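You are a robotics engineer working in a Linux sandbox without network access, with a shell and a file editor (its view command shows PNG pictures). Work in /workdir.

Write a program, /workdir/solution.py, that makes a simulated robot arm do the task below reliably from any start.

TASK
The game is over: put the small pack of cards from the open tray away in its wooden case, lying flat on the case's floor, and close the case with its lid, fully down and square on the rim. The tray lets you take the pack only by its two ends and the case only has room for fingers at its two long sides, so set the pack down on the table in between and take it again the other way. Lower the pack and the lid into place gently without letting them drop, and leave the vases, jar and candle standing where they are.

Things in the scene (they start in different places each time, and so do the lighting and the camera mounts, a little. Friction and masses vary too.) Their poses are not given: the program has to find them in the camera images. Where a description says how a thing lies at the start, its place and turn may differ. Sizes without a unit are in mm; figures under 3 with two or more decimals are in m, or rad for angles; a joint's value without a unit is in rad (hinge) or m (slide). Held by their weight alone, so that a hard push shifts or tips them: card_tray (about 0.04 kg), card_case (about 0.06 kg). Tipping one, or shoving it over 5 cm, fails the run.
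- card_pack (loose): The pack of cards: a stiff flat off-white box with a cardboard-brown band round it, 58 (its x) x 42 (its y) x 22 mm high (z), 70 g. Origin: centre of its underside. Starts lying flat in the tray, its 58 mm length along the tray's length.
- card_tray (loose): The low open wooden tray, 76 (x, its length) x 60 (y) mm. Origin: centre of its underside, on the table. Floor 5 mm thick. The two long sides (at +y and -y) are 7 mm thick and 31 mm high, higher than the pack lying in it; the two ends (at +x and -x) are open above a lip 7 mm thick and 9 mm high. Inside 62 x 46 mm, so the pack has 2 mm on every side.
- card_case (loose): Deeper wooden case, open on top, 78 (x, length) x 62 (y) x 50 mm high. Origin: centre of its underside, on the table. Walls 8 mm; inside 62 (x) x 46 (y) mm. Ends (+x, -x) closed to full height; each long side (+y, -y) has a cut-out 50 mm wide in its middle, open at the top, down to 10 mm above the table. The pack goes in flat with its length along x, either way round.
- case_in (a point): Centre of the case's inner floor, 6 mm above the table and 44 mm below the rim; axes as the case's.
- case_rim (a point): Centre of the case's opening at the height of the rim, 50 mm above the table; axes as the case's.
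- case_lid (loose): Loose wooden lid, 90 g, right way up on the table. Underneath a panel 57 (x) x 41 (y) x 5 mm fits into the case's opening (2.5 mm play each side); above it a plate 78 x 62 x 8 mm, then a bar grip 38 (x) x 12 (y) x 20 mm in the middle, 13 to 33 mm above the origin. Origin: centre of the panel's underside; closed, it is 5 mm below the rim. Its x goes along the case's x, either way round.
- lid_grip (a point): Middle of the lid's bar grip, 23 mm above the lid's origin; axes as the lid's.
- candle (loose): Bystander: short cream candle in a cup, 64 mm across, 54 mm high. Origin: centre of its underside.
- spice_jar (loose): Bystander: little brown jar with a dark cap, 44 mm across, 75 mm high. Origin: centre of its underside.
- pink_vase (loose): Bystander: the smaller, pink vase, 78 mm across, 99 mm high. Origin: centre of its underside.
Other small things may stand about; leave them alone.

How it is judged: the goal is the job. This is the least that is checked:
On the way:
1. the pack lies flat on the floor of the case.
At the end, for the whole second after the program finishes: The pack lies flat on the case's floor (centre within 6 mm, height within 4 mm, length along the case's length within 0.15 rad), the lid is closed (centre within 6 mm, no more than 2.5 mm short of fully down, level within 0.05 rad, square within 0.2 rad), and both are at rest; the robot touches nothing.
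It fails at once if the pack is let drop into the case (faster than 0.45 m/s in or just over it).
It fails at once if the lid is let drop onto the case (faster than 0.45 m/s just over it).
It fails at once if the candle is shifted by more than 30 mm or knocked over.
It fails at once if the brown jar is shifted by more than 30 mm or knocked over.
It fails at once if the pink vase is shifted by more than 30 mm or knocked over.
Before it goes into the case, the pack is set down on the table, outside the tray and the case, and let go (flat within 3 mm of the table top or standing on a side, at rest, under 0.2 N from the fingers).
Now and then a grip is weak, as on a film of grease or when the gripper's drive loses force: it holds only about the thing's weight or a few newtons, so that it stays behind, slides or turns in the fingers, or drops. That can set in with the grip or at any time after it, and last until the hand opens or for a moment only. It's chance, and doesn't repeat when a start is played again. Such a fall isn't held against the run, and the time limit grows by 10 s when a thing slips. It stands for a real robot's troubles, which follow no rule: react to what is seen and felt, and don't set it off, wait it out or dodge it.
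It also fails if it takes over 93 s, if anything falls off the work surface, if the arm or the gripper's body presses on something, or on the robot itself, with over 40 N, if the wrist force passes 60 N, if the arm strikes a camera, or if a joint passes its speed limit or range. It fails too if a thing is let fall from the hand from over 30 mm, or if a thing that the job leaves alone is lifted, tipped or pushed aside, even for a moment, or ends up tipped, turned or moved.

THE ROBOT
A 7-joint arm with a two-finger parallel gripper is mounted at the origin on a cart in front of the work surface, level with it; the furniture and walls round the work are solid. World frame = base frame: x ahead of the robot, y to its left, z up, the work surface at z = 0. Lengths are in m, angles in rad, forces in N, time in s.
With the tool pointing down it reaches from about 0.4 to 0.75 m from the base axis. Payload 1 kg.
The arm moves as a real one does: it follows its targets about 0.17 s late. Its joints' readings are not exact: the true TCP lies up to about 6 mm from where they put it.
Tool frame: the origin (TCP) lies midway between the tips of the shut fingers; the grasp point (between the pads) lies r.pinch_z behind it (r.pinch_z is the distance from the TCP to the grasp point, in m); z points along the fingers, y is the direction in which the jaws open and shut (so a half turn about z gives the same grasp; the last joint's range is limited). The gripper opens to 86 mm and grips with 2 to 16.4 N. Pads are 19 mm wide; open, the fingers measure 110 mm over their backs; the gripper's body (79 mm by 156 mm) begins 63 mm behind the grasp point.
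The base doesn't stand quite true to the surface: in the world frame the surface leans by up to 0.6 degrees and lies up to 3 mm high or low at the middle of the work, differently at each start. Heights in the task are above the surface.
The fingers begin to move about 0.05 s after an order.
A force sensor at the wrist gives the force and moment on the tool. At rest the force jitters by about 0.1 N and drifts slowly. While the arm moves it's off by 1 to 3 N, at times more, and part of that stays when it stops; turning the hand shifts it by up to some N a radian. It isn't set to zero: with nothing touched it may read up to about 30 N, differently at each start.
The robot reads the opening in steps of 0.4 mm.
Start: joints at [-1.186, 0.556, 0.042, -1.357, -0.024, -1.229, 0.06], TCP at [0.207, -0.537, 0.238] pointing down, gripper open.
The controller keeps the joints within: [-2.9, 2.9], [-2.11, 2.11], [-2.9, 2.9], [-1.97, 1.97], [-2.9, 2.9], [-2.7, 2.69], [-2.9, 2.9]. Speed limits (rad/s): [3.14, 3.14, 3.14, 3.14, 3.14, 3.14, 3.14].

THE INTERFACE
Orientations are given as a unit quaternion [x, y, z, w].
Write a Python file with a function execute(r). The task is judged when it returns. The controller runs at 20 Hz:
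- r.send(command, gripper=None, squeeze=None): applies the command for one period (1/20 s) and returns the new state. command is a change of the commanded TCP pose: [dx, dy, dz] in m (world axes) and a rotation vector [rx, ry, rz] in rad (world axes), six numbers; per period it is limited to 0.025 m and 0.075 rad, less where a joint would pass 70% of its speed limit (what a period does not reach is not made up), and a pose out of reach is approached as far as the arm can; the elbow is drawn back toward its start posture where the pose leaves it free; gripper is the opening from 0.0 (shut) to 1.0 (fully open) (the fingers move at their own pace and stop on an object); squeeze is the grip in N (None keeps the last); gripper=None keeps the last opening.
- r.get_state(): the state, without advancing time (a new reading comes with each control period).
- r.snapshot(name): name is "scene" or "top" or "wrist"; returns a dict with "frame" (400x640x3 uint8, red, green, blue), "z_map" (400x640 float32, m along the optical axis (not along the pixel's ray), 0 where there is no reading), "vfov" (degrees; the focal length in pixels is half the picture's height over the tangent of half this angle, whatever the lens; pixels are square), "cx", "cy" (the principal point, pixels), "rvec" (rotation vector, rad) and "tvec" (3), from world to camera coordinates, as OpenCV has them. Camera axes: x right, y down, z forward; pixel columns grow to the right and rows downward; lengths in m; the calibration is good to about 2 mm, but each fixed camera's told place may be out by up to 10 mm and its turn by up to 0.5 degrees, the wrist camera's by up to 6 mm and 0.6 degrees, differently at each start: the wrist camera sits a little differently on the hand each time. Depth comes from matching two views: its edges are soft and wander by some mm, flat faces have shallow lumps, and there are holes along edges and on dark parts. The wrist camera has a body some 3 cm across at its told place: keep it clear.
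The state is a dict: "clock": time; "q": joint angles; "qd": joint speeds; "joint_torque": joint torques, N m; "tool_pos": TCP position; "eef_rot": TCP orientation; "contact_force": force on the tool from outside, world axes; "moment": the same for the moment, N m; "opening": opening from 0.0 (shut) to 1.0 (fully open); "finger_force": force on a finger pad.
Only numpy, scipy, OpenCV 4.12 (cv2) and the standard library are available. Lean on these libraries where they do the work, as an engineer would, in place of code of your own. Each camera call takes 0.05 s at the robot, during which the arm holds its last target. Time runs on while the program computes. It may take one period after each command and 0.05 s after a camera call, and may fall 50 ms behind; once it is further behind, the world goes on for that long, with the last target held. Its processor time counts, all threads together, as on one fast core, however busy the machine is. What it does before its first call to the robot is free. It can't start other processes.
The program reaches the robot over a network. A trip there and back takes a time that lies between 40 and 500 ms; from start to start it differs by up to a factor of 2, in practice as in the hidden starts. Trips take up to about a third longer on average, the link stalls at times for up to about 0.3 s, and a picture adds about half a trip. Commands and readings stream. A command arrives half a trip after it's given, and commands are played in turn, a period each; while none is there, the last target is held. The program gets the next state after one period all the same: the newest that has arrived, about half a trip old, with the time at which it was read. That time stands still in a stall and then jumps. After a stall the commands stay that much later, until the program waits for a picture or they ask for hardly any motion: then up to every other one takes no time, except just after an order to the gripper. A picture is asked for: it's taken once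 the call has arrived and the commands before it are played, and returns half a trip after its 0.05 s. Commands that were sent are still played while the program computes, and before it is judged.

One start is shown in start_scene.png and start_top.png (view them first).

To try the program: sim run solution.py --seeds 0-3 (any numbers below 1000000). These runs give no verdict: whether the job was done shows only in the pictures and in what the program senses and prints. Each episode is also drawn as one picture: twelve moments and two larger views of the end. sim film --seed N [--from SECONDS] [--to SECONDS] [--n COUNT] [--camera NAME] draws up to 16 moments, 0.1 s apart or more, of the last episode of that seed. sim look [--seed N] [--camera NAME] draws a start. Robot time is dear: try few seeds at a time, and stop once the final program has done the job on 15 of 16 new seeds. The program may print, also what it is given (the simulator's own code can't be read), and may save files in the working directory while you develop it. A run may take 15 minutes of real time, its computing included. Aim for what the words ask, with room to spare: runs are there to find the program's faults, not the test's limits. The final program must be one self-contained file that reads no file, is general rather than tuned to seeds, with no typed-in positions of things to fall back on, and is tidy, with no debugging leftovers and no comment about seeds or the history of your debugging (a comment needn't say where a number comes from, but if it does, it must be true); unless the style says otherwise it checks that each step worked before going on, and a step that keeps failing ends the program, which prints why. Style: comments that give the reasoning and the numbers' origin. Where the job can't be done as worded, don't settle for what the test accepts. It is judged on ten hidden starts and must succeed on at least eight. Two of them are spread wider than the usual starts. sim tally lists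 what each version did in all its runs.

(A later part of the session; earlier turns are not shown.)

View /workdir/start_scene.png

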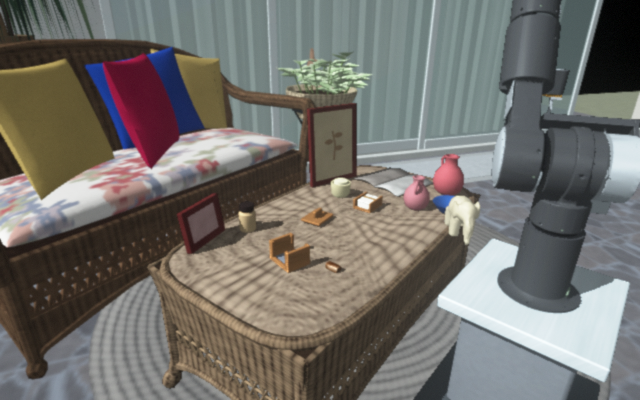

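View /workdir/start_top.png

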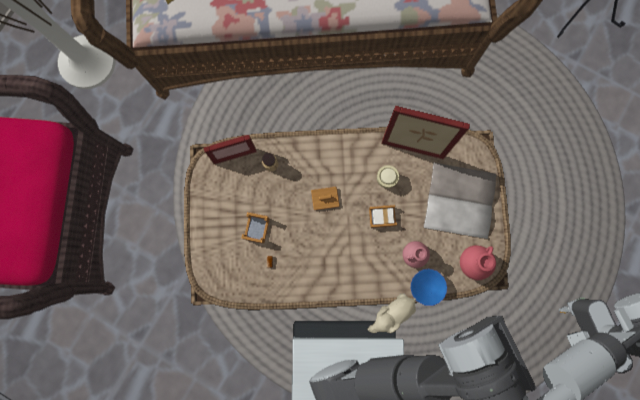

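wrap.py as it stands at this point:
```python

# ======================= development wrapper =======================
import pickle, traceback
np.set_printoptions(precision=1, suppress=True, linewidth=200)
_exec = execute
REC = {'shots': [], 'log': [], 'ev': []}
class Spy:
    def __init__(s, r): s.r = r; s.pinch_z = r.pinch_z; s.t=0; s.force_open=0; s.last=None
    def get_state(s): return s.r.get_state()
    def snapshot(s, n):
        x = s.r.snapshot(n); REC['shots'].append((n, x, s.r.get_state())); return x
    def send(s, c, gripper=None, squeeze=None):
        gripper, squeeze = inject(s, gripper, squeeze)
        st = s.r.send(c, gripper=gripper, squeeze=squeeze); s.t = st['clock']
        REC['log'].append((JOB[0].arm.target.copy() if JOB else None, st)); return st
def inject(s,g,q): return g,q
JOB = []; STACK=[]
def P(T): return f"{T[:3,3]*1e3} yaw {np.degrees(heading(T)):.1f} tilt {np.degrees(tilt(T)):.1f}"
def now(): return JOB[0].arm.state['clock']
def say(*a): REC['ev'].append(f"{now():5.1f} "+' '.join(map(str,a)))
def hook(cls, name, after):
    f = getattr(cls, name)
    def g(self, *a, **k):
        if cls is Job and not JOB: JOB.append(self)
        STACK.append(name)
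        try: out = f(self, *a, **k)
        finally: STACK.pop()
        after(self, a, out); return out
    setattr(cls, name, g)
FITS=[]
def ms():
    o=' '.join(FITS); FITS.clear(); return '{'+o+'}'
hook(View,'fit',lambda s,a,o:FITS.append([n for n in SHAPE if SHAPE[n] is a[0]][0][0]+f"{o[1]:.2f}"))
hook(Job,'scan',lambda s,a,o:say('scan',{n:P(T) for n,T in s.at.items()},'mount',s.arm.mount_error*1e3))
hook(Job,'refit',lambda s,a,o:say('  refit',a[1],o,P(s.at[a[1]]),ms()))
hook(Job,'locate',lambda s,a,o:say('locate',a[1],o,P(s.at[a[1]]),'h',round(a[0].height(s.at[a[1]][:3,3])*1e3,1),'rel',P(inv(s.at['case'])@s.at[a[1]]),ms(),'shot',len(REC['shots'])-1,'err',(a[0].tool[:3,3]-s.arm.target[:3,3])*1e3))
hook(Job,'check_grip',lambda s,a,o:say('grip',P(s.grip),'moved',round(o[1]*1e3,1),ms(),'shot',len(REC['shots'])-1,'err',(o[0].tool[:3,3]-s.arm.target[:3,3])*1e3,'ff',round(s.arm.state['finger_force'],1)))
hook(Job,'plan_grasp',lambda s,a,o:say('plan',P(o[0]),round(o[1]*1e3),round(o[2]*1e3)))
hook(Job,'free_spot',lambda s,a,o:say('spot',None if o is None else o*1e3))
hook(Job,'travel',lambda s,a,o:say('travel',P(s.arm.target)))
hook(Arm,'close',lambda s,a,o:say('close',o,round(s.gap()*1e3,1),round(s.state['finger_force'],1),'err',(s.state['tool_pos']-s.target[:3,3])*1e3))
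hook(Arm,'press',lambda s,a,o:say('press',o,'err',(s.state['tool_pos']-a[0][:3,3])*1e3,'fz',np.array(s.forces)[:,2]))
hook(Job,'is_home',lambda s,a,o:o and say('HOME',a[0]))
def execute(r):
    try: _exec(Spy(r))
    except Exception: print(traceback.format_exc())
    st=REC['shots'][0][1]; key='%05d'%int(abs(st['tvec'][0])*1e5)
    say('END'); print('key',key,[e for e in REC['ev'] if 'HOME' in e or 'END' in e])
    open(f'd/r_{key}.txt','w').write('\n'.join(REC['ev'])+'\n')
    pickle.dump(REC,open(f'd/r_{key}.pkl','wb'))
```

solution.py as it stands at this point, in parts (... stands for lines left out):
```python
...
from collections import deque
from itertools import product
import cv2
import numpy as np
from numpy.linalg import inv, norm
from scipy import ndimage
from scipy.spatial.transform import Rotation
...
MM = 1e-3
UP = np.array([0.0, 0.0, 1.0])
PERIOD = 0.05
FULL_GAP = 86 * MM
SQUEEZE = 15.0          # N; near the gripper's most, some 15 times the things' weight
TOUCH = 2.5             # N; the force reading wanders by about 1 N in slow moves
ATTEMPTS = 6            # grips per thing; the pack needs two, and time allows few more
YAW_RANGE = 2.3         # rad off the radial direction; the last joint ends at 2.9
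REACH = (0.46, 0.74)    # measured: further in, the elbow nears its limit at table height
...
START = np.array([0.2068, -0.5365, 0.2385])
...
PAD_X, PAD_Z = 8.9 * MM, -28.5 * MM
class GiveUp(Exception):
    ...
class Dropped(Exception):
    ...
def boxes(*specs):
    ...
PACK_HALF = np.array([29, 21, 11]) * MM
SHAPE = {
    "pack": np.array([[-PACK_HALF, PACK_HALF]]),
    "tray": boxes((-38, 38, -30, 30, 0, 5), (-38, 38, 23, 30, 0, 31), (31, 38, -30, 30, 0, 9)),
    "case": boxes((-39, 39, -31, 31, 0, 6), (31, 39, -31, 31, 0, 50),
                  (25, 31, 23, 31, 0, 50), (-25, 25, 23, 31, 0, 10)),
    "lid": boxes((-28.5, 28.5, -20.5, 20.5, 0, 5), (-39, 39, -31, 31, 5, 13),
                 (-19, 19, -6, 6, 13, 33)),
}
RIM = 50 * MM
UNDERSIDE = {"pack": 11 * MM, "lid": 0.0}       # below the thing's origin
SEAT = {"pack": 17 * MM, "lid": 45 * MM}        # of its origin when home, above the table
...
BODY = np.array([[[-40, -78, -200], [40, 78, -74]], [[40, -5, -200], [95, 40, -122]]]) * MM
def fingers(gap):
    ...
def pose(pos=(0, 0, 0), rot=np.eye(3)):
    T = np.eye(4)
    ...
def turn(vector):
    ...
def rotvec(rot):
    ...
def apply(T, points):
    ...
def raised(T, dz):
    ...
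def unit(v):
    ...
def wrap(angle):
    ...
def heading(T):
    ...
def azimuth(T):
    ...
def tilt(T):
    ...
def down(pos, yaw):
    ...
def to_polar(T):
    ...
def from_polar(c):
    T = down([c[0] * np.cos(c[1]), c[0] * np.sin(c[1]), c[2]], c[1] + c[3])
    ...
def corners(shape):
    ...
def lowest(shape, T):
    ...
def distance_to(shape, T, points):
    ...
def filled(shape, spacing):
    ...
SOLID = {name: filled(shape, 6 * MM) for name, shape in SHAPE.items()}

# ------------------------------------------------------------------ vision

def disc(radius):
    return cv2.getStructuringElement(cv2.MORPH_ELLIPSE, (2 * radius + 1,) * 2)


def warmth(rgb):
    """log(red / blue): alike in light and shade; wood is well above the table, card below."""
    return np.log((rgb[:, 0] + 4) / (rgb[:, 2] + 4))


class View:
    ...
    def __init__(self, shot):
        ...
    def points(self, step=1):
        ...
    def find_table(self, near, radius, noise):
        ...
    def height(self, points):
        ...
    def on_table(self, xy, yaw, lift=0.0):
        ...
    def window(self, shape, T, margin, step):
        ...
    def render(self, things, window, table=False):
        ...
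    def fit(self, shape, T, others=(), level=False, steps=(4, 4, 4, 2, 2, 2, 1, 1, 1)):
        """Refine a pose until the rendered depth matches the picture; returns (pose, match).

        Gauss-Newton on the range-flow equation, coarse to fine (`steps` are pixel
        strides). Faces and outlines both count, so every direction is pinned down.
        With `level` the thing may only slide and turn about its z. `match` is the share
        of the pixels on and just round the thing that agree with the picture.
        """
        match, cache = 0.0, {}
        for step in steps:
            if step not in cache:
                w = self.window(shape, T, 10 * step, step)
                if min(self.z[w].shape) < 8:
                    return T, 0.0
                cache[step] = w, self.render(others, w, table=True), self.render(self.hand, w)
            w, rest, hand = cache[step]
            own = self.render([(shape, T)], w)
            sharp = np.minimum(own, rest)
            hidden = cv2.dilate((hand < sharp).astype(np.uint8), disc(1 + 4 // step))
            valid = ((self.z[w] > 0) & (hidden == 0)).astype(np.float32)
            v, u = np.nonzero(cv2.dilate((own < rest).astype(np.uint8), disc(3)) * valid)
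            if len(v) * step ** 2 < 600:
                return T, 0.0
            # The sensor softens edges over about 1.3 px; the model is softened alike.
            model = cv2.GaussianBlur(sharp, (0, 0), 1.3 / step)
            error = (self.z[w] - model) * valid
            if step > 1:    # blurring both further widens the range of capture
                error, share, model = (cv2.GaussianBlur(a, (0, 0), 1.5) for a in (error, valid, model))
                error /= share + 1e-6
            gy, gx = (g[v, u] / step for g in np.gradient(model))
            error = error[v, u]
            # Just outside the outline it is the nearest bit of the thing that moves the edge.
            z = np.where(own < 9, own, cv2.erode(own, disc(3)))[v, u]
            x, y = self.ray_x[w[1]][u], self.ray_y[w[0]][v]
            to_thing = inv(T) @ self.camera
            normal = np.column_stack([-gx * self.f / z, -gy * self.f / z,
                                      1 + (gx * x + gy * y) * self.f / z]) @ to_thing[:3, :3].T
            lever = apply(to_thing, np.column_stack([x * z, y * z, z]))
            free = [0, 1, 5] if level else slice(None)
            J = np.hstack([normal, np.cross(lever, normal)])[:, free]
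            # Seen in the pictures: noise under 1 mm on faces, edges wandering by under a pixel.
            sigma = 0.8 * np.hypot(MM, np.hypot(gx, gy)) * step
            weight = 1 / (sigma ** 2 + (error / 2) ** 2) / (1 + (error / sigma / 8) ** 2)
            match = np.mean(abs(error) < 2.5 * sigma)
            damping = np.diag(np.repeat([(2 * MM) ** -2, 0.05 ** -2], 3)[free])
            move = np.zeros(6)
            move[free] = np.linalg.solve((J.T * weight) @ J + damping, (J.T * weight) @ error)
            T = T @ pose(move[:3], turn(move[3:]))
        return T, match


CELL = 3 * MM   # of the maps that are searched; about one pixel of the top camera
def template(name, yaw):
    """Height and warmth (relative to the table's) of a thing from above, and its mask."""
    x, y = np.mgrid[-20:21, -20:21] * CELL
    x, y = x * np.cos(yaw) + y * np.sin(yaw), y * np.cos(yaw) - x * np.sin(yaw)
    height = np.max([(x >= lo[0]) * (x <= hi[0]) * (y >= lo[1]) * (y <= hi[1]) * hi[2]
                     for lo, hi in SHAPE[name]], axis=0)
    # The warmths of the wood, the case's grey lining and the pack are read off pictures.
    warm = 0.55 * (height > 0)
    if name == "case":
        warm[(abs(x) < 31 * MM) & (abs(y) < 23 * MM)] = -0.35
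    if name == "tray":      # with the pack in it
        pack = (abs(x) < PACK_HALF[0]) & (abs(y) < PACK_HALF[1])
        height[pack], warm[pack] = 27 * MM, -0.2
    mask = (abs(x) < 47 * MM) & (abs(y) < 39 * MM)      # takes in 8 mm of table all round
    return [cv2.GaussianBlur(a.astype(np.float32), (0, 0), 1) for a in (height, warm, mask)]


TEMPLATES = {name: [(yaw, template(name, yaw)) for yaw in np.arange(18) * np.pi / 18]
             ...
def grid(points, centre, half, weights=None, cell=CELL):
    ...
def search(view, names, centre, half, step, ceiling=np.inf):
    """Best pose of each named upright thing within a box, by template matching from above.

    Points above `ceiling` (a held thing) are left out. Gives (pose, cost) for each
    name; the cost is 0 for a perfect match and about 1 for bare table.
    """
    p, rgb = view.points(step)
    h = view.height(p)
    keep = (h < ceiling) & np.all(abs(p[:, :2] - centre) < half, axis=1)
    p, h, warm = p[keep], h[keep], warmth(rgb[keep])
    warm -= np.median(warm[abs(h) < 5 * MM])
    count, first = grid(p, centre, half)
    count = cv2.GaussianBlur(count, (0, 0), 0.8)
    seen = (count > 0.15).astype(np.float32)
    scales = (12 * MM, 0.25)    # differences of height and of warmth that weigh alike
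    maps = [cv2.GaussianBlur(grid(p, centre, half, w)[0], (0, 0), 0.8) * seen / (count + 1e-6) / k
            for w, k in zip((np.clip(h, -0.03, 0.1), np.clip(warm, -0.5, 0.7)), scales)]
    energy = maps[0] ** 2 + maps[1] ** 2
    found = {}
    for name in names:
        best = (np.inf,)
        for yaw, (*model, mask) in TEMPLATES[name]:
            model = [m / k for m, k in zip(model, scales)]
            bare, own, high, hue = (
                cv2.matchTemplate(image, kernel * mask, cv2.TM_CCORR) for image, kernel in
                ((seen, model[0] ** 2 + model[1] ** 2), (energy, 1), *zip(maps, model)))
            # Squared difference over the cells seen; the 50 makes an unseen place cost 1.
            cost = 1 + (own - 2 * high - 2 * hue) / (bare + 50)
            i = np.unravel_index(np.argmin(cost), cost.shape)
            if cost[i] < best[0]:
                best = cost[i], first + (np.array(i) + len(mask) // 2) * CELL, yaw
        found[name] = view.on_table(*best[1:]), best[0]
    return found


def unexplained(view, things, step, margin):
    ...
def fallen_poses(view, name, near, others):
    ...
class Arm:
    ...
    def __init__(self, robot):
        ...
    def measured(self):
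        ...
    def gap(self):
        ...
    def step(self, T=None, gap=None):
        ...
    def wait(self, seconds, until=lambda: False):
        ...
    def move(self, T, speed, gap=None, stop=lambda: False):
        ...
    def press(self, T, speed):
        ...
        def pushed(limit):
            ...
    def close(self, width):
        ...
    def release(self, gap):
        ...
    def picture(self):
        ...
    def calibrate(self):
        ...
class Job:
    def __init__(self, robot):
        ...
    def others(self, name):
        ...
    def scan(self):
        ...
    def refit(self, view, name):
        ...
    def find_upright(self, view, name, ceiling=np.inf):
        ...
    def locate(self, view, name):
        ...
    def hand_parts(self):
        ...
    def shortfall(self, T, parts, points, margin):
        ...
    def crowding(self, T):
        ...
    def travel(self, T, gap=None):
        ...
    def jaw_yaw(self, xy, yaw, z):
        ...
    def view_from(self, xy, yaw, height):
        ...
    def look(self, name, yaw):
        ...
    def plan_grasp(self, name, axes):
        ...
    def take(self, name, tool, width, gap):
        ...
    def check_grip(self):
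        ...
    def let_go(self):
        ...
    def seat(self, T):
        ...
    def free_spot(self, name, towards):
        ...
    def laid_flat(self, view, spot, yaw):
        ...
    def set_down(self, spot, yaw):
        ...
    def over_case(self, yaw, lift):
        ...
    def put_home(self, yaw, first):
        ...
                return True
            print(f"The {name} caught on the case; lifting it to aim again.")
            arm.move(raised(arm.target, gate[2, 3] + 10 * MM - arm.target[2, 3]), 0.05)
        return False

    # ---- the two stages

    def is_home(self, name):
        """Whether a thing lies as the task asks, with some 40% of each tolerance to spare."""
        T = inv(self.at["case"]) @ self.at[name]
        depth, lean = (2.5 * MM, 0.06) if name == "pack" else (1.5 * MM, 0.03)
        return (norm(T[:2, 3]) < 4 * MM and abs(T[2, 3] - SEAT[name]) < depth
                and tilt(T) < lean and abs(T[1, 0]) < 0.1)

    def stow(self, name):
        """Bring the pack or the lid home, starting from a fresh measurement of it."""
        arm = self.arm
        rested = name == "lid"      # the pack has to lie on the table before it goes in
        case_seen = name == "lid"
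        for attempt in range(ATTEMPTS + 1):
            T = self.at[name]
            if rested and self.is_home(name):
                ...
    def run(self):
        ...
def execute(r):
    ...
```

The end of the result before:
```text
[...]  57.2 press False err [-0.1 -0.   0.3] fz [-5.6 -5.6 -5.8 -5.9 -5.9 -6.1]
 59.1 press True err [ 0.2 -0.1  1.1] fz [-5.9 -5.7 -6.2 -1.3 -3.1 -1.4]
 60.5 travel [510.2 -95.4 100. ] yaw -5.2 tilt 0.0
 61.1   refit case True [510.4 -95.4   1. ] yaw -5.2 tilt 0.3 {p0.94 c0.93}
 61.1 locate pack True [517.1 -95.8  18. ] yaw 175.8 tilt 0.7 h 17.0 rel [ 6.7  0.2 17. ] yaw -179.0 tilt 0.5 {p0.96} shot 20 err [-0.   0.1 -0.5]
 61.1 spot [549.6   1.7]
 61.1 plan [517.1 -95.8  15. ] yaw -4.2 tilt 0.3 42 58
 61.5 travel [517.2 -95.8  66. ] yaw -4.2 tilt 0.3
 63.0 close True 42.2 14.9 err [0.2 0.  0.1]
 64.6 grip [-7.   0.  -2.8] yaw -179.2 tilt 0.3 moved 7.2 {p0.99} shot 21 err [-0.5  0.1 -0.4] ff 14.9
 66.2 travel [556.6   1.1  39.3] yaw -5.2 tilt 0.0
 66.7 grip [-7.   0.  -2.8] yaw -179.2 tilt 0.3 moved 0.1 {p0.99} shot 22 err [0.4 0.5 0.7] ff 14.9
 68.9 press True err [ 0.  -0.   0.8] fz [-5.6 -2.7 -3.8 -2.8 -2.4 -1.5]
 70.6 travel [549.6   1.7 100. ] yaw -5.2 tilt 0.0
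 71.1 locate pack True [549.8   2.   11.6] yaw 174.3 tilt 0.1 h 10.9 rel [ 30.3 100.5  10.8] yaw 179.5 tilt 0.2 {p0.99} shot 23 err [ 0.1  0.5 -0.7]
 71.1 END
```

```bash
cd /workdir; python3 - <<'E'
s=open('solution.py').read()
a=s.index("            # The sensor softens edges over"); b=s.index("            # Just outside the outline")
s=s[:a]+'''            # Slopes come from shifting this thing alone, as its neighbours' edges stay put.
            gy, gx = ((np.minimum(np.roll(own, -1, k), rest) - np.minimum(np.roll(own, 1, k), rest))
                      / (2 * step) for k in (0, 1))
            shown = (own < rest).astype(np.float32)
            # The sensor softens edges over about 1.3 px; the model is softened alike.
            model, gx, gy, shown = (blur(a, 1.3 / step) for a in (sharp, gx, gy, shown))
            edge = np.hypot(*np.gradient(model)) / step
            error = (self.z[w] - model) * valid
            if step > 1:    # blurring both further widens the range of capture
                error, share, gx, gy, shown, edge = (blur(a, 1.5) for a in (error, valid, gx, gy, shown, edge))
                error /= share + 1e-6
            error, gx, gy, shown, edge = (a[v, u] for a in (error, gx, gy, shown, edge))
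'''+s[b:]
s=s.replace("1 + (gx * x + gy * y) * self.f / z])","shown + (gx * x + gy * y) * self.f / z])")
s=s.replace("np.hypot(MM, np.hypot(gx, gy)) * step","np.hypot(MM, edge) * step")
s=s.replace('''def warmth(rgb):''','''def blur(image, sigma):
    return cv2.GaussianBlur(image, (0, 0), sigma)


def warmth(rgb):''')
s=s.replace("[cv2.GaussianBlur(a.astype(np.float32), (0, 0), 1) for","[blur(a.astype(np.float32), 1) for").replace("cv2.GaussianBlur(count, (0, 0), 0.8)","blur(count, 0.8)").replace("cv2.GaussianBlur(grid(p, centre, half, w)[0], (0, 0), 0.8)","blur(grid(p, centre, half, w)[0], 0.8)")
open('solution.py','w').write(s)
E
cat > off.py <<'E'
import pickle
from solution import *
np.set_printoptions(precision=1,suppress=True,linewidth=170)
def P(T): return f"{T[:3,3]*1e3} yaw {np.degrees(heading(T)):.1f} tilt {np.degrees(tilt(T)):.1f}"
M=pose([.0726,.0178,-.1441],turn([-.2186,-.2184,1.5606]))
def getview(R,i,err):
    n,sn,s=R['shots'][i]; v=View(sn); v.tool=v.camera@inv(M); v.camera[:3,3]-=v.tool[:3,:3]@(np.array(err)*1e-3)
    v.hand=[(fingers(s['opening']*.086),v.tool)]; v.find_table(v.tool[:2,3],.12,.0007); return v
E
cat > a5.py <<'E'
from off import *
R=pickle.load(open('d/r_09101.pkl','rb'))
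for i,xy in ((9,(.5151,-.096)),(16,(.5128,-.0959)),(20,(.5104,-.0954))):
    v=getview(R,i,[-2.2,-1.9,-.2]); C=v.on_table(xy,-.087)
    C,m=v.fit(SHAPE['case'],C,[(SHAPE['pack'],raised(C,.017))],True); print(P(C),m)
    for d in ((0,0,0),(3,0,0),(-3,2,0),(6,0,2)):
        T,m=v.fit(SHAPE['pack'],C@pose(np.array(d)*1e-3+[0,0,.017]),[(SHAPE['case'],C)]); print('  ',d,P(inv(C)@T),round(m,3))
    T,m=v.fit(SHAPE['pack'],C@pose([0,0,.017]),[(SHAPE['case'],C)],steps=(1,1,1,1)); print('  fine',P(inv(C)@T),round(m,3))
v=getview(R,9,[-2.2,-1.9,-.2]); C=v.on_table((.5151,-.096),-.084)
w=(slice(120,330),slice(200,420))
d=v.render([(SHAPE['case'],C),(SHAPE['pack'],raised(C,.017))],w,True)
cm=lambda z:cv2.applyColorMap(np.clip((z-.18)/.1*255,0,255).astype('u1'),cv2.COLORMAP_TURBO)
e=cv2.applyColorMap(np.clip(128+(v.z[w]-blur(d,1.3))*2e4,0,255).astype('u1'),cv2.COLORMAP_TURBO)
cv2.imwrite('m.png',cv2.resize(np.vstack([np.hstack([v.rgb[w][...,::-1],cm(v.z[w])]),np.hstack([e,cm(blur(d,1.3))])]),None,fx=3,fy=3,interpolation=0))
print(np.c_[v.z[240:290,300]*1e3,blur(d,1.3)[120:170,100]*1e3].T)
E
python3 a5.py
```

View /workdir/m.png

```text
[515.1 -96.1   1. ] yaw -4.8 tilt 0.3 0.951303963459555
   (0, 0, 0) [ 1.   0.1 17. ] yaw -0.1 tilt 0.1 0.986
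   (3, 0, 0) [ 1.   0.1 17. ] yaw -0.1 tilt 0.1 0.985
   (-3, 2, 0) [-4.3  0.1 16.9] yaw 0.1 tilt 0.6 0.96
   (6, 0, 2) [ 1.   0.1 17. ] yaw -0.1 tilt 0.1 0.986
  fine [ 1.   0.1 17. ] yaw -0.0 tilt 0.1 0.986
[512.8 -96.    1. ] yaw -5.2 tilt 0.3 0.9623340995032253
   (0, 0, 0) [ 0.5  0.3 17. ] yaw 0.4 tilt 0.2 0.988
   (3, 0, 0) [ 0.6  0.2 17. ] yaw 0.5 tilt 0.1 0.99
   (-3, 2, 0) [-4.   0.2 16.9] yaw 0.4 tilt 0.5 0.965
   (6, 0, 2) [ 0.6  0.3 17. ] yaw 0.4 tilt 0.2 0.989
  fine [ 0.5  0.3 17. ] yaw 0.3 tilt 0.2 0.989
[510.4 -95.4   1. ] yaw -5.2 tilt 0.3 0.9641090022893435
   (0, 0, 0) [ 0.3  0.1 17. ] yaw 0.9 tilt 0.3 0.989
   (3, 0, 0) [ 0.3  0.1 17. ] yaw 0.7 tilt 0.3 0.987
   (-3, 2, 0) [ 0.3  0.1 17. ] yaw 0.7 tilt 0.3 0.987
   (6, 0, 2) [ 0.3  0.1 17. ] yaw 0.7 tilt 0.4 0.987
  fine [ 0.3  0.1 17. ] yaw 0.8 tilt 0.3 0.987
[[229.5 229.  229.4 229.7 228.9 229.3 229.5 230.1 230.2 229.2 229.6 229.3 230.3 231.  231.1 231.2 231.7 231.1 231.9 232.2 230.9 232.5 232.7 231.8 231.9 232.7 232.7
  233.3 232.7 231.9 233.7 232.3 233.8 234.7 236.  235.9 237.4 238.7 238.3 237.2 236.2 235.2 232.5 231.8 231.2 231.5 229.6 228.5 226.6 225.7]
 [228.5 228.7 228.9 229.  229.2 229.3 229.5 229.7 229.8 230.  230.2 230.3 230.5 230.6 230.8 231.  231.1 231.3 231.5 231.6 231.8 232.  232.1 232.3 232.5 232.6 232.8
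  233.  233.1 233.3 233.5 233.6 233.8 234.  234.1 234.4 234.9 235.7 236.6 236.7 236.  234.9 233.7 232.5 231.3 230.1 228.9 227.7 226.6 225.5]]
```

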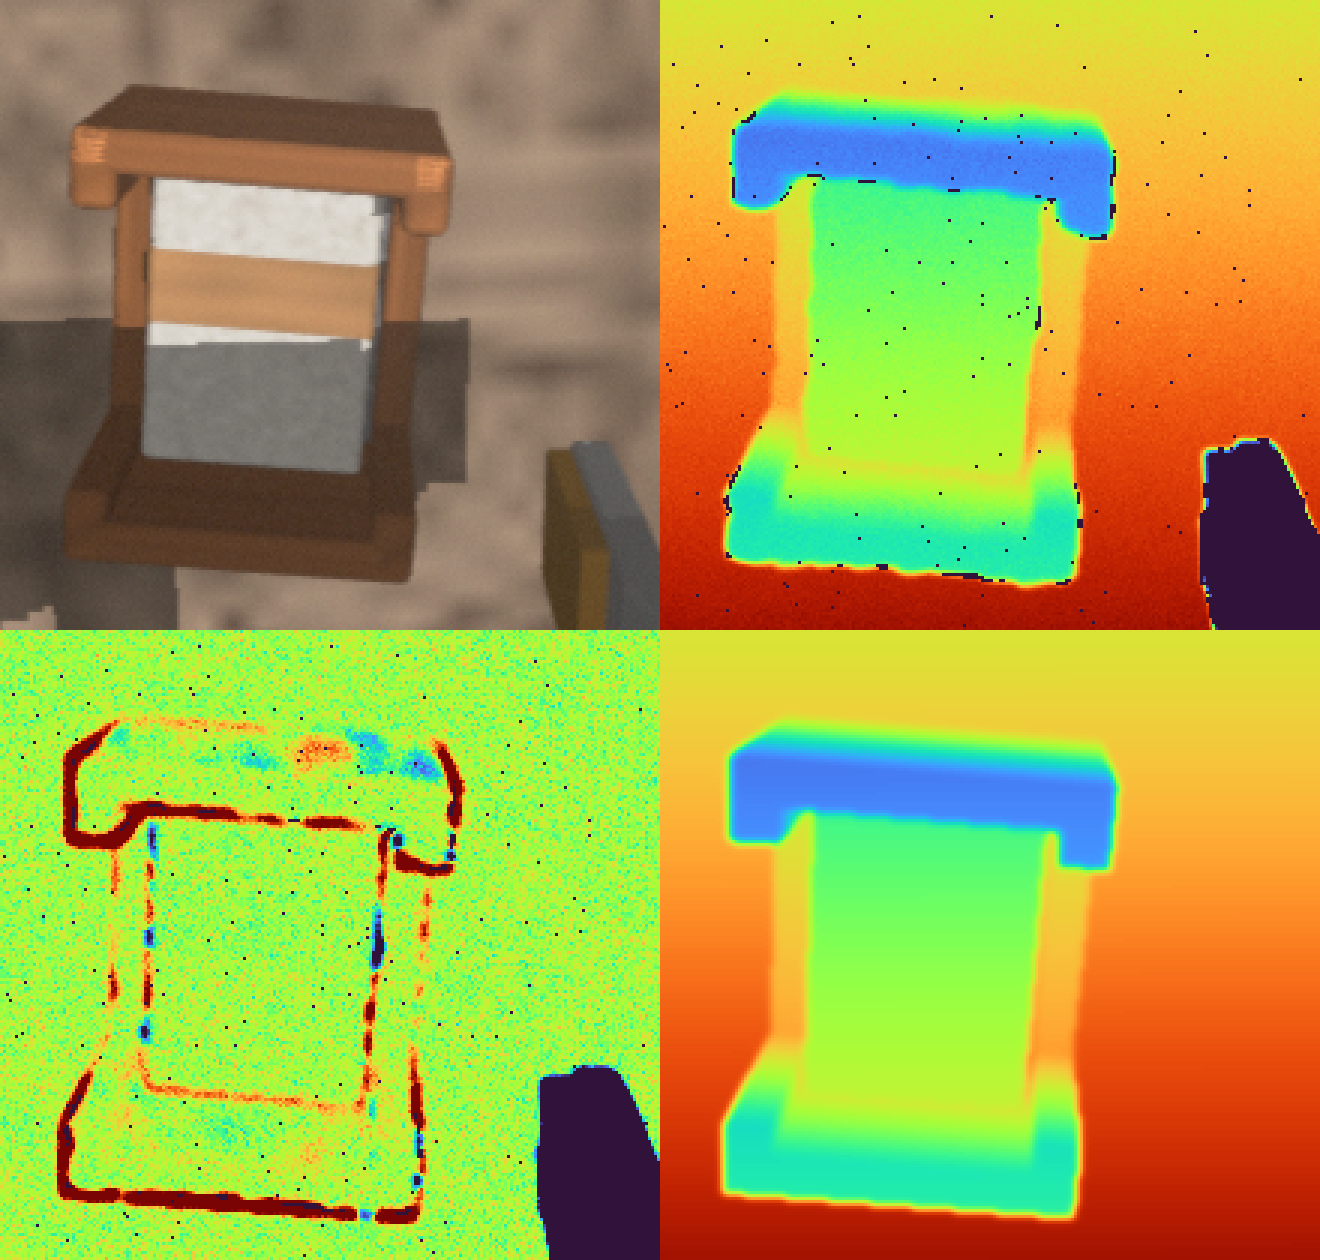

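```bash
cd /workdir; python3 - <<'E'
s=open('solution.py').read()
a=s.index("    def is_home"); b=s.index("    def stow")
s=s[:a]+'''    def is_home(self, name):
        """Whether a thing lies as the task asks, with some 40% of each tolerance to spare."""
        T = inv(self.at["case"]) @ self.at[name]
        # The walls hide the pack's ends, so its x is measured poorly; but flat on the
        # floor between them it cannot be more than 2 mm off.
        along, depth, lean = (8 * MM, 2.5 * MM, 0.06) if name == "pack" else (4 * MM, 1.5 * MM, 0.03)
        return (abs(T[0, 3]) < along and abs(T[1, 3]) < 4 * MM and abs(T[2, 3] - SEAT[name]) < depth
                and tilt(T) < lean and abs(T[1, 0]) < 0.1)

'''+s[b:]
open('solution.py','w').write(s)
E
cat > go.sh <<'E'
cat solution.py wrap.py $2 > dev.py; sim run dev.py --seeds $1 | tee out.txt
for k in $(grep -o 'key [0-9]*' out.txt | cut -d' ' -f2); do echo "== $k"; grep -E "${V:-.}" d/r_$k.txt; done
E
bash go.sh 1-3
```

```text
seed 1: ran (46.55 s, 0.63 s of it while the program computed)
  peaks (forces smoothed over 0.04 s; joint_speed as a share of its limit): {'wrist_N': 6.01, 'joint_speed': 0.42}
  printed:
    The pack slipped from the fingers.
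    Done: the pack is in the case and the lid is closed.
    key 09101 [' 31.5 HOME pack', ' 45.1 HOME lid', ' 45.1 END']
seed 2: ran (47.66 s, 0.77 s of it while the program computed)
  peaks (forces smoothed over 0.04 s; joint_speed as a share of its limit): {'wrist_N': 6.17, 'joint_speed': 0.46}
  printed:
    The pack slipped from the fingers.
    Done: the pack is in the case and the lid is closed.
    key 09810 [' 31.7 HOME pack', ' 46.1 HOME lid', ' 46.1 END']
seed 3: ran (72.81 s, 0.45 s of it while the program computed)
  peaks (forces smoothed over 0.04 s; joint_speed as a share of its limit): {'wrist_N': 7.26, 'joint_speed': 0.41}
  printed:
    Stopped: the pack is not in place after 6 grips.
    key 08289 [' 71.3 END']
seed 1 drawn, picture: /workdir/pics/film_10_1.png
seed 2 drawn, picture: /workdir/pics/film_10_2.png
seed 3 drawn, picture: /workdir/pics/film_10_3.png
3 run
== 09101
  0.7 scan {'tray': '[486.5 184.5   0. ] yaw 110.0 tilt 0.4', 'case': '[507.5 -79.5   0. ] yaw 0.0 tilt 0.4', 'lid': '[645.5 100.5   0. ] yaw 70.0 tilt 0.4', 'pack': '[486.5 184.5  16. ] yaw 110.0 tilt 0.4'} mount [-2.2 -1.9 -0.2]
  3.5 travel [486.5 184.5 180. ] yaw 20.0 tilt 0.0
  4.1   refit tray True [494.9 169.7   0.8] yaw 106.6 tilt 0.4 {t0.93}
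  4.1   refit tray True [495.  169.7   0.8] yaw 106.5 tilt 0.4 {p0.98 t0.96}
  4.1 locate pack True [494.7 168.2  16.7] yaw 106.4 tilt 0.3 h 15.9 rel [-21.3 262.6  15.4] yaw 106.4 tilt 0.2 {p0.98} shot 2 err [-0.9 -1.5  1.7]
  4.1 spot [527.2  45.7]
  4.1 plan [494.7 168.2  13.7] yaw 16.4 tilt 0.4 58 74
  4.8 travel [494.9 168.1  47.1] yaw 16.4 tilt 0.4
  6.2 close True 58.1 15.0 err [-1.3 -0.5 -0.4]
  7.5 grip [ 1.5  0.3 -3.8] yaw -90.5 tilt 0.3 moved 0.7 {p0.98} shot 3 err [-0.3 -0.  -0.3] ff 15.0
  9.5 travel [526.9  44.2  38. ] yaw 90.0 tilt 0.5
 10.1 grip [ 1.5  0.1 -3.6] yaw -90.5 tilt 0.2 moved 0.3 {p0.99} shot 4 err [-2.9 -0.3 -0.4] ff 15.0
 12.1 press True err [-0.   0.   0.8] fz [-5.8 -5.8 -4.3 -2.9 -2.  -1.2]
 14.7 travel [527.2  45.8 100. ] yaw 0.0 tilt 0.0
 15.2 locate pack True [527.3  45.5  11.9] yaw -179.7 tilt 0.1 h 10.9 rel [ 11.4 139.9  11.3] yaw -179.7 tilt 0.3 {p0.99} shot 5 err [1.2 0.7 2.5]
 15.2 spot [529.8  43. ]
 15.2 plan [527.3  45.5   8.9] yaw 0.3 tilt 0.3 42 58
 15.7 travel [527.5  45.5  38.9] yaw 0.3 tilt 0.3
 17.0 close True 42.2 15.1 err [-0.8 -0.2 -1.6]
 18.7 travel [526.3  45.1 100. ] yaw 0.3 tilt 0.0
 19.3 locate pack True [527.4  45.7  11.8] yaw -179.1 tilt 0.1 h 11.0 rel [ 11.4 140.   11.3] yaw -179.1 tilt 0.4 {p0.99} shot 6 err [0.7 0.1 0.4]
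 19.3 spot [529.9  43.2]
 19.3 plan [527.4  45.7   8.8] yaw 0.9 tilt 0.3 42 58
 19.8 travel [527.5  45.6  38.8] yaw 0.9 tilt 0.3
 21.1 close True 41.9 15.0 err [ 0.  -0.   0.1]
 22.2 grip [-0.5  0.2 -2.9] yaw -179.8 tilt 0.1 moved 0.6 {p0.99} shot 7 err [-0.8 -0.3 -0.7] ff 15.0
 23.7 travel [476.8 -94.5  76.4] yaw 0.2 tilt 0.6
 24.3 grip [-0.3  0.2 -2.9] yaw -179.7 tilt 0.2 moved 0.3 {p0.99} shot 8 err [1.3 1.4 0.2] ff 15.0
 24.3   refit case True [514.6 -95.5   1.1] yaw -5.2 tilt 0.3 {c0.98}
 26.1 grip [-0.3  0.2 -2.9] yaw -179.7 tilt 0.1 moved 0.0 {p0.99} shot 9 err [1.  0.8 0.6] ff 15.0
 26.1   refit case True [514.6 -95.6   1. ] yaw -5.2 tilt 0.3 {c0.97}
 27.3 press False err [-0.1  0.   0.2] fz [-6.  -6.  -6.  -5.9 -5.9 -6.2]
 29.3 press True err [ 0.2 -0.   1.1] fz [-5.9 -6.2 -6.2 -0.6 -1.9 -1.2]
 30.9 travel [514.9 -95.6 100. ] yaw 0.0 tilt 0.0
 31.5   refit case True [515.1 -95.9   1. ] yaw -4.9 tilt 0.3 {p0.97 c0.96}
 31.5 locate pack True [516.  -95.6  18. ] yaw 174.9 tilt 0.1 h 17.0 rel [ 0.8  0.4 17. ] yaw 179.8 tilt 0.2 {p0.98} shot 10 err [-0.3  0.  -0.5]
 31.5 HOME pack
 32.8 travel [653.9  85.7 100. ] yaw 70.0 tilt 0.0
 33.3 locate lid True [654.4  82.3  -0.5] yaw 70.0 tilt 0.2 h -0.3 rel [123.5 189.6  -0.7] yaw 75.0 tilt 0.1 {l0.96} shot 11 err [ 0.8 -0.5  1.7]
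 33.3 spot [641.9  79.8]
 33.3 plan [654.5  82.3  16.5] yaw 70.0 tilt 0.3 12 28
 33.7 travel [654.6  82.3  46.5] yaw 70.0 tilt 0.3
 35.0 close True 11.9 15.0 err [-1.7 -0.1 -0.9]
 36.2 grip [ 0.8 -0.2 15.9] yaw 0.4 tilt 0.6 moved 0.6 {l0.95} shot 12 err [-0.2 -0.  -0.7] ff 15.0
 38.1 travel [474.9 -92.9  85.5] yaw -4.5 tilt 0.9
 38.7 grip [ 0.8 -0.1 15.8] yaw 0.3 tilt 0.7 moved 0.3 {l0.95} shot 13 err [2.2 1.4 1. ] ff 15.0
 38.7   refit case True [515.3 -96.1   1.1] yaw -5.2 tilt 0.3 {c0.96}
 40.5 grip [ 0.9 -0.1 15.8] yaw 0.3 tilt 0.7 moved 0.2 {l0.95} shot 14 err [-0.2 -0.1 -0.8] ff 15.0
 40.5   refit case True [515.  -96.    1.1] yaw -4.7 tilt 0.3 {c0.98}
 42.0 press False err [ 0.1 -0.1  0.2] fz [-5.7 -5.4 -5.7 -5.6 -5.7 -5.6]
 43.2 press True err [ 0.5 -0.1  0.8] fz [-4.9 -3.7 -3.3 -2.5 -2.4 -2.5]
 44.5 travel [515.8 -96.1 100. ] yaw -4.9 tilt 0.0
 45.1   refit case True [515.  -96.3   1. ] yaw -4.8 tilt 0.3 {l0.96 c0.99}
 45.1 locate lid True [516.4 -96.4  45.8] yaw -4.6 tilt 0.1 h 44.8 rel [ 1.1 -0.  44.8] yaw 0.3 tilt 0.2 {l0.96} shot 15 err [ 0.4 -1.1  2. ]
 45.1 HOME lid
 45.1 END
== 09810
  0.7 scan {'tray': '[570.5 -40.5   0. ] yaw 90.0 tilt 0.5', 'case': '[558.5 268.5   0. ] yaw 160.0 tilt 0.5', 'lid': '[675.5 184.5   0. ] yaw 10.0 tilt 0.5', 'pack': '[570.5 -40.5  16. ] yaw 90.0 tilt 0.5'} mount [-3.9  2.8  1.4]
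  2.9 travel [570.5 -40.5 180. ] yaw 0.0 tilt 0.0
  3.4   refit tray True [565.5 -48.5  -0.4] yaw 92.7 tilt 0.5 {t0.93}
  3.4   refit tray True [565.6 -48.5  -0.4] yaw 92.7 tilt 0.5 {p0.98 t0.97}
  3.4 locate pack True [565.1 -47.9  15.5] yaw 92.5 tilt 0.8 h 15.9 rel [-116.5  285.7   17.8] yaw -67.5 tilt 0.7 {p0.98} shot 2 err [-1.3 -1.1  0.3]
  3.4 spot [582.6  74.6]
  3.4 plan [565.2 -47.9  12.5] yaw 2.5 tilt 0.5 58 74
  4.2 travel [564.9 -48.   46. ] yaw 2.5 tilt 0.5
  5.5 close True 58.1 15.0 err [-1.5  0.2 -0.6]
  6.8 grip [ 1.3  0.2 -3.7] yaw -89.7 tilt 0.3 moved 0.5 {p0.99} shot 3 err [-0.3 -0.1 -0.4] ff 15.0
  8.7 travel [582.   73.4  38. ] yaw 70.0 tilt 0.7
  9.3 grip [ 1.4  0.3 -3.7] yaw -89.8 tilt 0.4 moved 0.2 {p0.98} shot 4 err [0.1 0.  0.3] ff 15.0
 11.4 press True err [-0.  -0.1  0.9] fz [-18.1 -17.2 -16.1 -14.6 -14.5 -13.5]
 14.0 travel [582.6  74.5 100. ] yaw -20.0 tilt 0.0
 14.7 locate pack True [582.6  73.5  11.6] yaw 159.9 tilt 0.5 h 10.9 rel [-91.3 165.6  12.9] yaw -0.1 tilt 0.5 {p1.00} shot 5 err [1.1 1.  2.6]
 14.7 spot [580.1  76. ]
 14.7 plan [582.6  73.5   8.6] yaw -20.1 tilt 0.4 42 58
 15.1 travel [582.4  73.5  38.6] yaw -20.1 tilt 0.4
 16.4 close True 42.2 15.0 err [-0.6 -0.1 -1.8]
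 18.2 travel [582.7  73.1 100. ] yaw -20.1 tilt 0.0
 18.8 locate pack True [581.8  72.3  11.5] yaw 159.6 tilt 0.6 h 10.9 rel [-91.  167.1  12.8] yaw -0.4 tilt 0.5 {p0.99} shot 6 err [ 0.1 -0.  -0.4]
 18.8 spot [579.3  79.8]
 18.8 plan [581.8  72.3   8.5] yaw -20.4 tilt 0.4 42 58
 19.3 travel [581.6  72.2  38.5] yaw -20.4 tilt 0.4
 20.7 close True 41.9 15.0 err [0.1 0.1 0.1]
 22.0 grip [-0.7  0.4 -2.9] yaw -179.8 tilt 0.2 moved 0.9 {p0.98} shot 7 err [-0.9 -0.2 -0.9] ff 15.0
 23.8 travel [516.3 273.7  76.2] yaw -19.8 tilt 0.6
 24.4 grip [-0.5  0.2 -3. ] yaw 180.0 tilt 0.2 moved 0.4 {p0.98} shot 8 err [ 2.6 -0.6  0.9] ff 15.0
 24.4   refit case True [552.3 262.1   2.1] yaw 156.1 tilt 0.5 {c0.98}
 26.3 grip [-0.5  0.3 -3.1] yaw 180.0 tilt 0.2 moved 0.1 {p0.97} shot 9 err [0.6 0.3 0.4] ff 15.0
 26.3   refit case True [552.2 262.4   1.9] yaw 156.3 tilt 0.4 {c0.93}
 27.3 press False err [-0.2 -0.1  0.3] fz [-18.1 -18.5 -18.4 -18.5 -18.4 -18.1]
 29.3 press True err [0.1 0.  1.2] fz [-18.2 -17.7 -16.1 -14.5 -13.5 -13.2]
 31.0 travel [552.2 262.3 100. ] yaw -20.0 tilt 0.0
 31.7   refit case True [553.  262.4   1.9] yaw 156.4 tilt 0.5 {p0.97 c0.96}
 31.7 locate pack True [553.5 262.   18.8] yaw 156.3 tilt 0.5 h 16.9 rel [-0.7  0.1 16.9] yaw -0.1 tilt 0.2 {p0.99} shot 10 err [-0.3 -0.1 -0.8]
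 31.7 HOME pack
 32.4 travel [670.5 176.5 100. ] yaw 10.0 tilt 0.0
 33.0 locate lid True [669.5 175.8   1.2] yaw 10.8 tilt 0.8 h -0.3 rel [-141.3   32.8   -1. ] yaw -145.6 tilt 0.4 {l0.97} shot 11 err [0.3 0.3 2.2]
 33.0 spot [682.  138.3]
 33.0 plan [669.2 175.8  18.2] yaw 10.8 tilt 0.5 12 28
 33.3 travel [669.  175.7  87.5] yaw 10.8 tilt 0.5
 35.2 close True 11.9 15.0 err [-1.1 -0.1 -0.5]
 36.4 grip [ 0.2  0.2 16.5] yaw 0.7 tilt 0.9 moved 1.7 {l0.95} shot 12 err [-0.3 -0.1 -0.9] ff 15.0
 38.8 travel [515.7 277.6  86.7] yaw -22.9 tilt 1.0
 39.5 grip [ 0.2  0.3 16.4] yaw 0.7 tilt 0.9 moved 0.2 {l0.95} shot 13 err [-0.1  0.6  0.7] ff 15.0
 39.5   refit case True [552.9 262.2   2.1] yaw 156.2 tilt 0.5 {c0.97}
 41.3 grip [ 0.3  0.4 20.8] yaw 0.8 tilt 0.5 moved 5.0 {l0.96} shot 14 err [0.6 0.2 0.2] ff 15.0
 41.3   refit case True [552.8 262.7   1.9] yaw 156.2 tilt 0.4 {c0.99}
 43.2 press False err [-0.1  0.2  0.3] fz [-18.2 -18.1 -17.9 -17.9 -18.  -18.3]
 44.1 press True err [0.4 0.1 1.1] fz [-18.1 -18.1 -18.1 -15.1 -15.2 -14.3]
 45.4 travel [553.  262.6 100. ] yaw -23.6 tilt 0.0
 46.1   refit case True [552.9 262.6   1.9] yaw 156.3 tilt 0.4 {l0.94 c0.98}
 46.1 locate lid True [553.6 262.   46.5] yaw -23.4 tilt 0.5 h 44.7 rel [-1.1 -0.  44.7] yaw -179.8 tilt 0.2 {l0.94} shot 15 err [ 0.3 -0.8  0.4]
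 46.1 HOME lid
 46.1 END
== 08289
  0.9 scan {'tray': '[369.5 292.5   0. ] yaw 120.0 tilt 0.5', 'case': '[ 432.5 -106.5    0. ] yaw 160.0 tilt 0.5', 'lid': '[567.5 142.5   0. ] yaw 100.0 tilt 0.5', 'pack': '[369.5 292.5  16. ] yaw 120.0 tilt 0.5'} mount [ 0.9  2.3 -2.1]
  4.2 travel [369.5 292.5 180. ] yaw 30.0 tilt 0.0
  4.8   refit tray True [373.9 302.8  -2. ] yaw 122.7 tilt 0.8 {t0.91}
  4.8   refit tray True [373.9 302.7  -2. ] yaw 122.8 tilt 0.8 {p0.97 t0.95}
  4.8 locate pack True [374.3 301.8  13.8] yaw 122.6 tilt 1.0 h 15.8 rel [ 194.7 -352.6   15.7] yaw -37.4 tilt 0.7 {p0.97} shot 2 err [-0.4 -1.6  1.5]
  4.8 spot [461.8 169.3]
  4.8 plan [374.4 301.9  10.8] yaw 32.6 tilt 0.8 58 74
  5.6 travel [374.1 301.6  44.6] yaw 32.6 tilt 0.8
  7.0 close True 58.1 15.0 err [-0.7 -0.6 -0.2]
  8.5 grip [ 0.6  0.2 -2.9] yaw -90.4 tilt 0.2 moved 0.7 {p0.98} shot 3 err [-0.2 -0.1 -0.3] ff 10.1
 10.1 travel [461.4 168.9  38.6] yaw 70.0 tilt 0.6
 10.8 grip [ 0.5  0.4 -3. ] yaw -90.1 tilt 0.1 moved 0.4 {p0.97} shot 4 err [ 0.1 -0.   0.3] ff 10.1
 13.0 press False err [-0.1  0.1  0.3] fz [-0.7 -0.6  1.2  1.1  1.2  1.2]
 13.6 press False err [0.1 0.  0.2] fz [1.3 1.  1.3 0.9 0.9 1.1]
 16.2 travel [461.9 169.3 100. ] yaw -20.0 tilt 0.0
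 16.9 locate pack True [461.8 169.7   9.3] yaw 159.6 tilt 1.2 h 10.8 rel [  67.4 -258.3   10.1] yaw -0.4 tilt 1.0 {p0.99} shot 5 err [0.8 0.8 1.4]
 16.9 spot [474.3  32.2]
 16.9 plan [461.8 169.7   6.3] yaw 69.7 tilt 1.0 58 74
 18.3 travel [461.4 169.5  36.3] yaw 69.7 tilt 1.0
 19.7 close True 58.1 15.0 err [-1.8 -0.7 -0.6]
 21.0 grip [ 1.4  0.3 -3.6] yaw -90.3 tilt 0.2 moved 0.6 {p0.98} shot 6 err [-0.4  0.1 -0.6] ff 15.0
 22.2 travel [473.5  31.   38. ] yaw 70.0 tilt 1.0
 22.8 grip [ 1.4  0.4 -3.5] yaw -90.1 tilt 0.2 moved 0.2 {p0.97} shot 7 err [1.2 1.7 0.6] ff 15.0
 24.9 press True err [-0.5 -0.1  0.9] fz [-0.3 -0.5 -0.4  2.5  3.9  5.1]
 27.5 travel [473.8  32.1 100. ] yaw -20.0 tilt 0.0
 28.1 locate pack True [473.6  32.6   9.1] yaw 159.9 tilt 1.2 h 10.8 rel [   9.4 -133.6    9.2] yaw -0.1 tilt 0.9 {p0.99} shot 8 err [0.9 0.6 2.2]
 28.1 spot [516.1  30.1]
 28.1 plan [473.6  32.6   6.1] yaw 69.9 tilt 0.9 58 74
 29.6 travel [473.2  32.4  36.1] yaw 69.9 tilt 0.9
 31.0 close True 58.1 15.0 err [-1.4 -0.1 -0.3]
 32.3 grip [ 0.1  0.3 -3.2] yaw -90.5 tilt 0.2 moved 0.9 {p0.97} shot 9 err [-0.5  0.1 -0.5] ff 15.0
 33.0 travel [515.7  30.1  38.4] yaw 70.0 tilt 0.9
 33.7 grip [ 0.2  0.3 -3.3] yaw -90.4 tilt 0.2 moved 0.2 {p0.98} shot 10 err [-0.7  0.3  1.2] ff 15.0
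 35.8 press True err [-0.   0.2  1. ] fz [-0.2 -0.1 -0.3  2.7  3.8  4.9]
 38.4 travel [516.1  30.3 100. ] yaw -20.0 tilt 0.0
 39.0 locate pack True [516.2  30.8   9.6] yaw 159.7 tilt 1.1 h 10.9 rel [ -31.3 -146.4    9.3] yaw -0.3 tilt 0.9 {p0.99} shot 11 err [0.9 0.4 1.1]
 39.0 spot [508.7  38.3]
 39.0 plan [516.3  30.8   6.6] yaw 69.7 tilt 1.0 58 74
 40.5 travel [515.8  30.6  36.6] yaw 69.7 tilt 1.0
 41.9 close True 58.1 15.0 err [-1.5 -0.1 -0.5]
 43.2 grip [ 0.6  0.3 -3.5] yaw -90.6 tilt 0.3 moved 0.7 {p0.98} shot 12 err [-0.4  0.1 -0.7] ff 15.0
 43.8 travel [508.2  37.8  38. ] yaw 70.0 tilt 1.0
 44.4 grip [ 0.6  0.2 -3.4] yaw -90.3 tilt 0.3 moved 0.3 {p0.98} shot 13 err [1.  0.  1.7] ff 15.0
 46.5 press True err [-0.3 -0.1  0.9] fz [-0.2 -0.3 -0.4  2.5  2.7  4.5]
 49.1 travel [508.4  38.2 100. ] yaw -20.0 tilt 0.0
 49.7 locate pack True [508.3  38.6   9.5] yaw 160.2 tilt 1.3 h 10.8 rel [ -21.2 -151.1    9.4] yaw 0.2 tilt 1.0 {p0.99} shot 14 err [1.  0.7 1.3]
 49.7 spot [500.8  46.1]
 49.7 plan [508.4  38.6   6.5] yaw 70.2 tilt 0.9 58 74
 51.2 travel [507.9  38.4  36.5] yaw 70.2 tilt 0.9
 52.5 close True 58.1 15.1 err [-1.7 -0.1 -0.5]
 53.8 grip [ 0.5  0.3 -3.4] yaw -90.5 tilt 0.2 moved 0.7 {p0.98} shot 15 err [-0.3  0.1 -0.6] ff 15.0
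 54.4 travel [500.3  45.7  38.2] yaw 70.0 tilt 1.0
 55.1 grip [ 0.5  0.3 -3.5] yaw -90.4 tilt 0.2 moved 0.2 {p0.98} shot 16 err [1.2 0.  2. ] ff 15.0
 57.2 press True err [-0.3 -0.1  1. ] fz [-0.4  0.  -0.2  2.7  3.9  4.9]
 59.7 travel [500.6  46.  100. ] yaw -20.0 tilt 0.0
 60.5 locate pack True [500.5  46.4   9.4] yaw 160.1 tilt 1.0 h 10.8 rel [ -11.2 -155.7    9.3] yaw 0.1 tilt 0.7 {p0.99} shot 17 err [0.9 0.6 1. ]
 60.5 spot [488.   53.9]
 60.5 plan [500.6  46.4   6.4] yaw 70.1 tilt 0.9 58 74
 61.9 travel [500.1  46.2  36.4] yaw 70.1 tilt 0.9
 63.3 close True 58.1 15.0 err [-1.7 -0.1 -0.5]
 64.6 grip [ 0.7  0.4 -3.6] yaw -90.6 tilt 0.3 moved 0.8 {p0.98} shot 18 err [-0.3  0.  -0.7] ff 15.0
 65.2 travel [487.3  53.4  38. ] yaw 70.0 tilt 1.0
 65.9 grip [ 0.8  0.3 -3.5] yaw -90.5 tilt 0.2 moved 0.3 {p0.98} shot 19 err [1.3 0.1 0.5] ff 15.0
 68.1 press True err [-0.3 -0.1  0.9] fz [-0.3 -0.6  2.6  3.1  4.6  5.5]
 70.7 travel [487.7  53.7 100. ] yaw -20.0 tilt 0.0
 71.3 locate pack True [487.7  54.3   9.3] yaw 159.9 tilt 1.0 h 10.8 rel [   3.6 -158.7    9.4] yaw -0.1 tilt 0.7 {p0.99} shot 20 err [0.8 0.4 1.3]
 71.3 END
```

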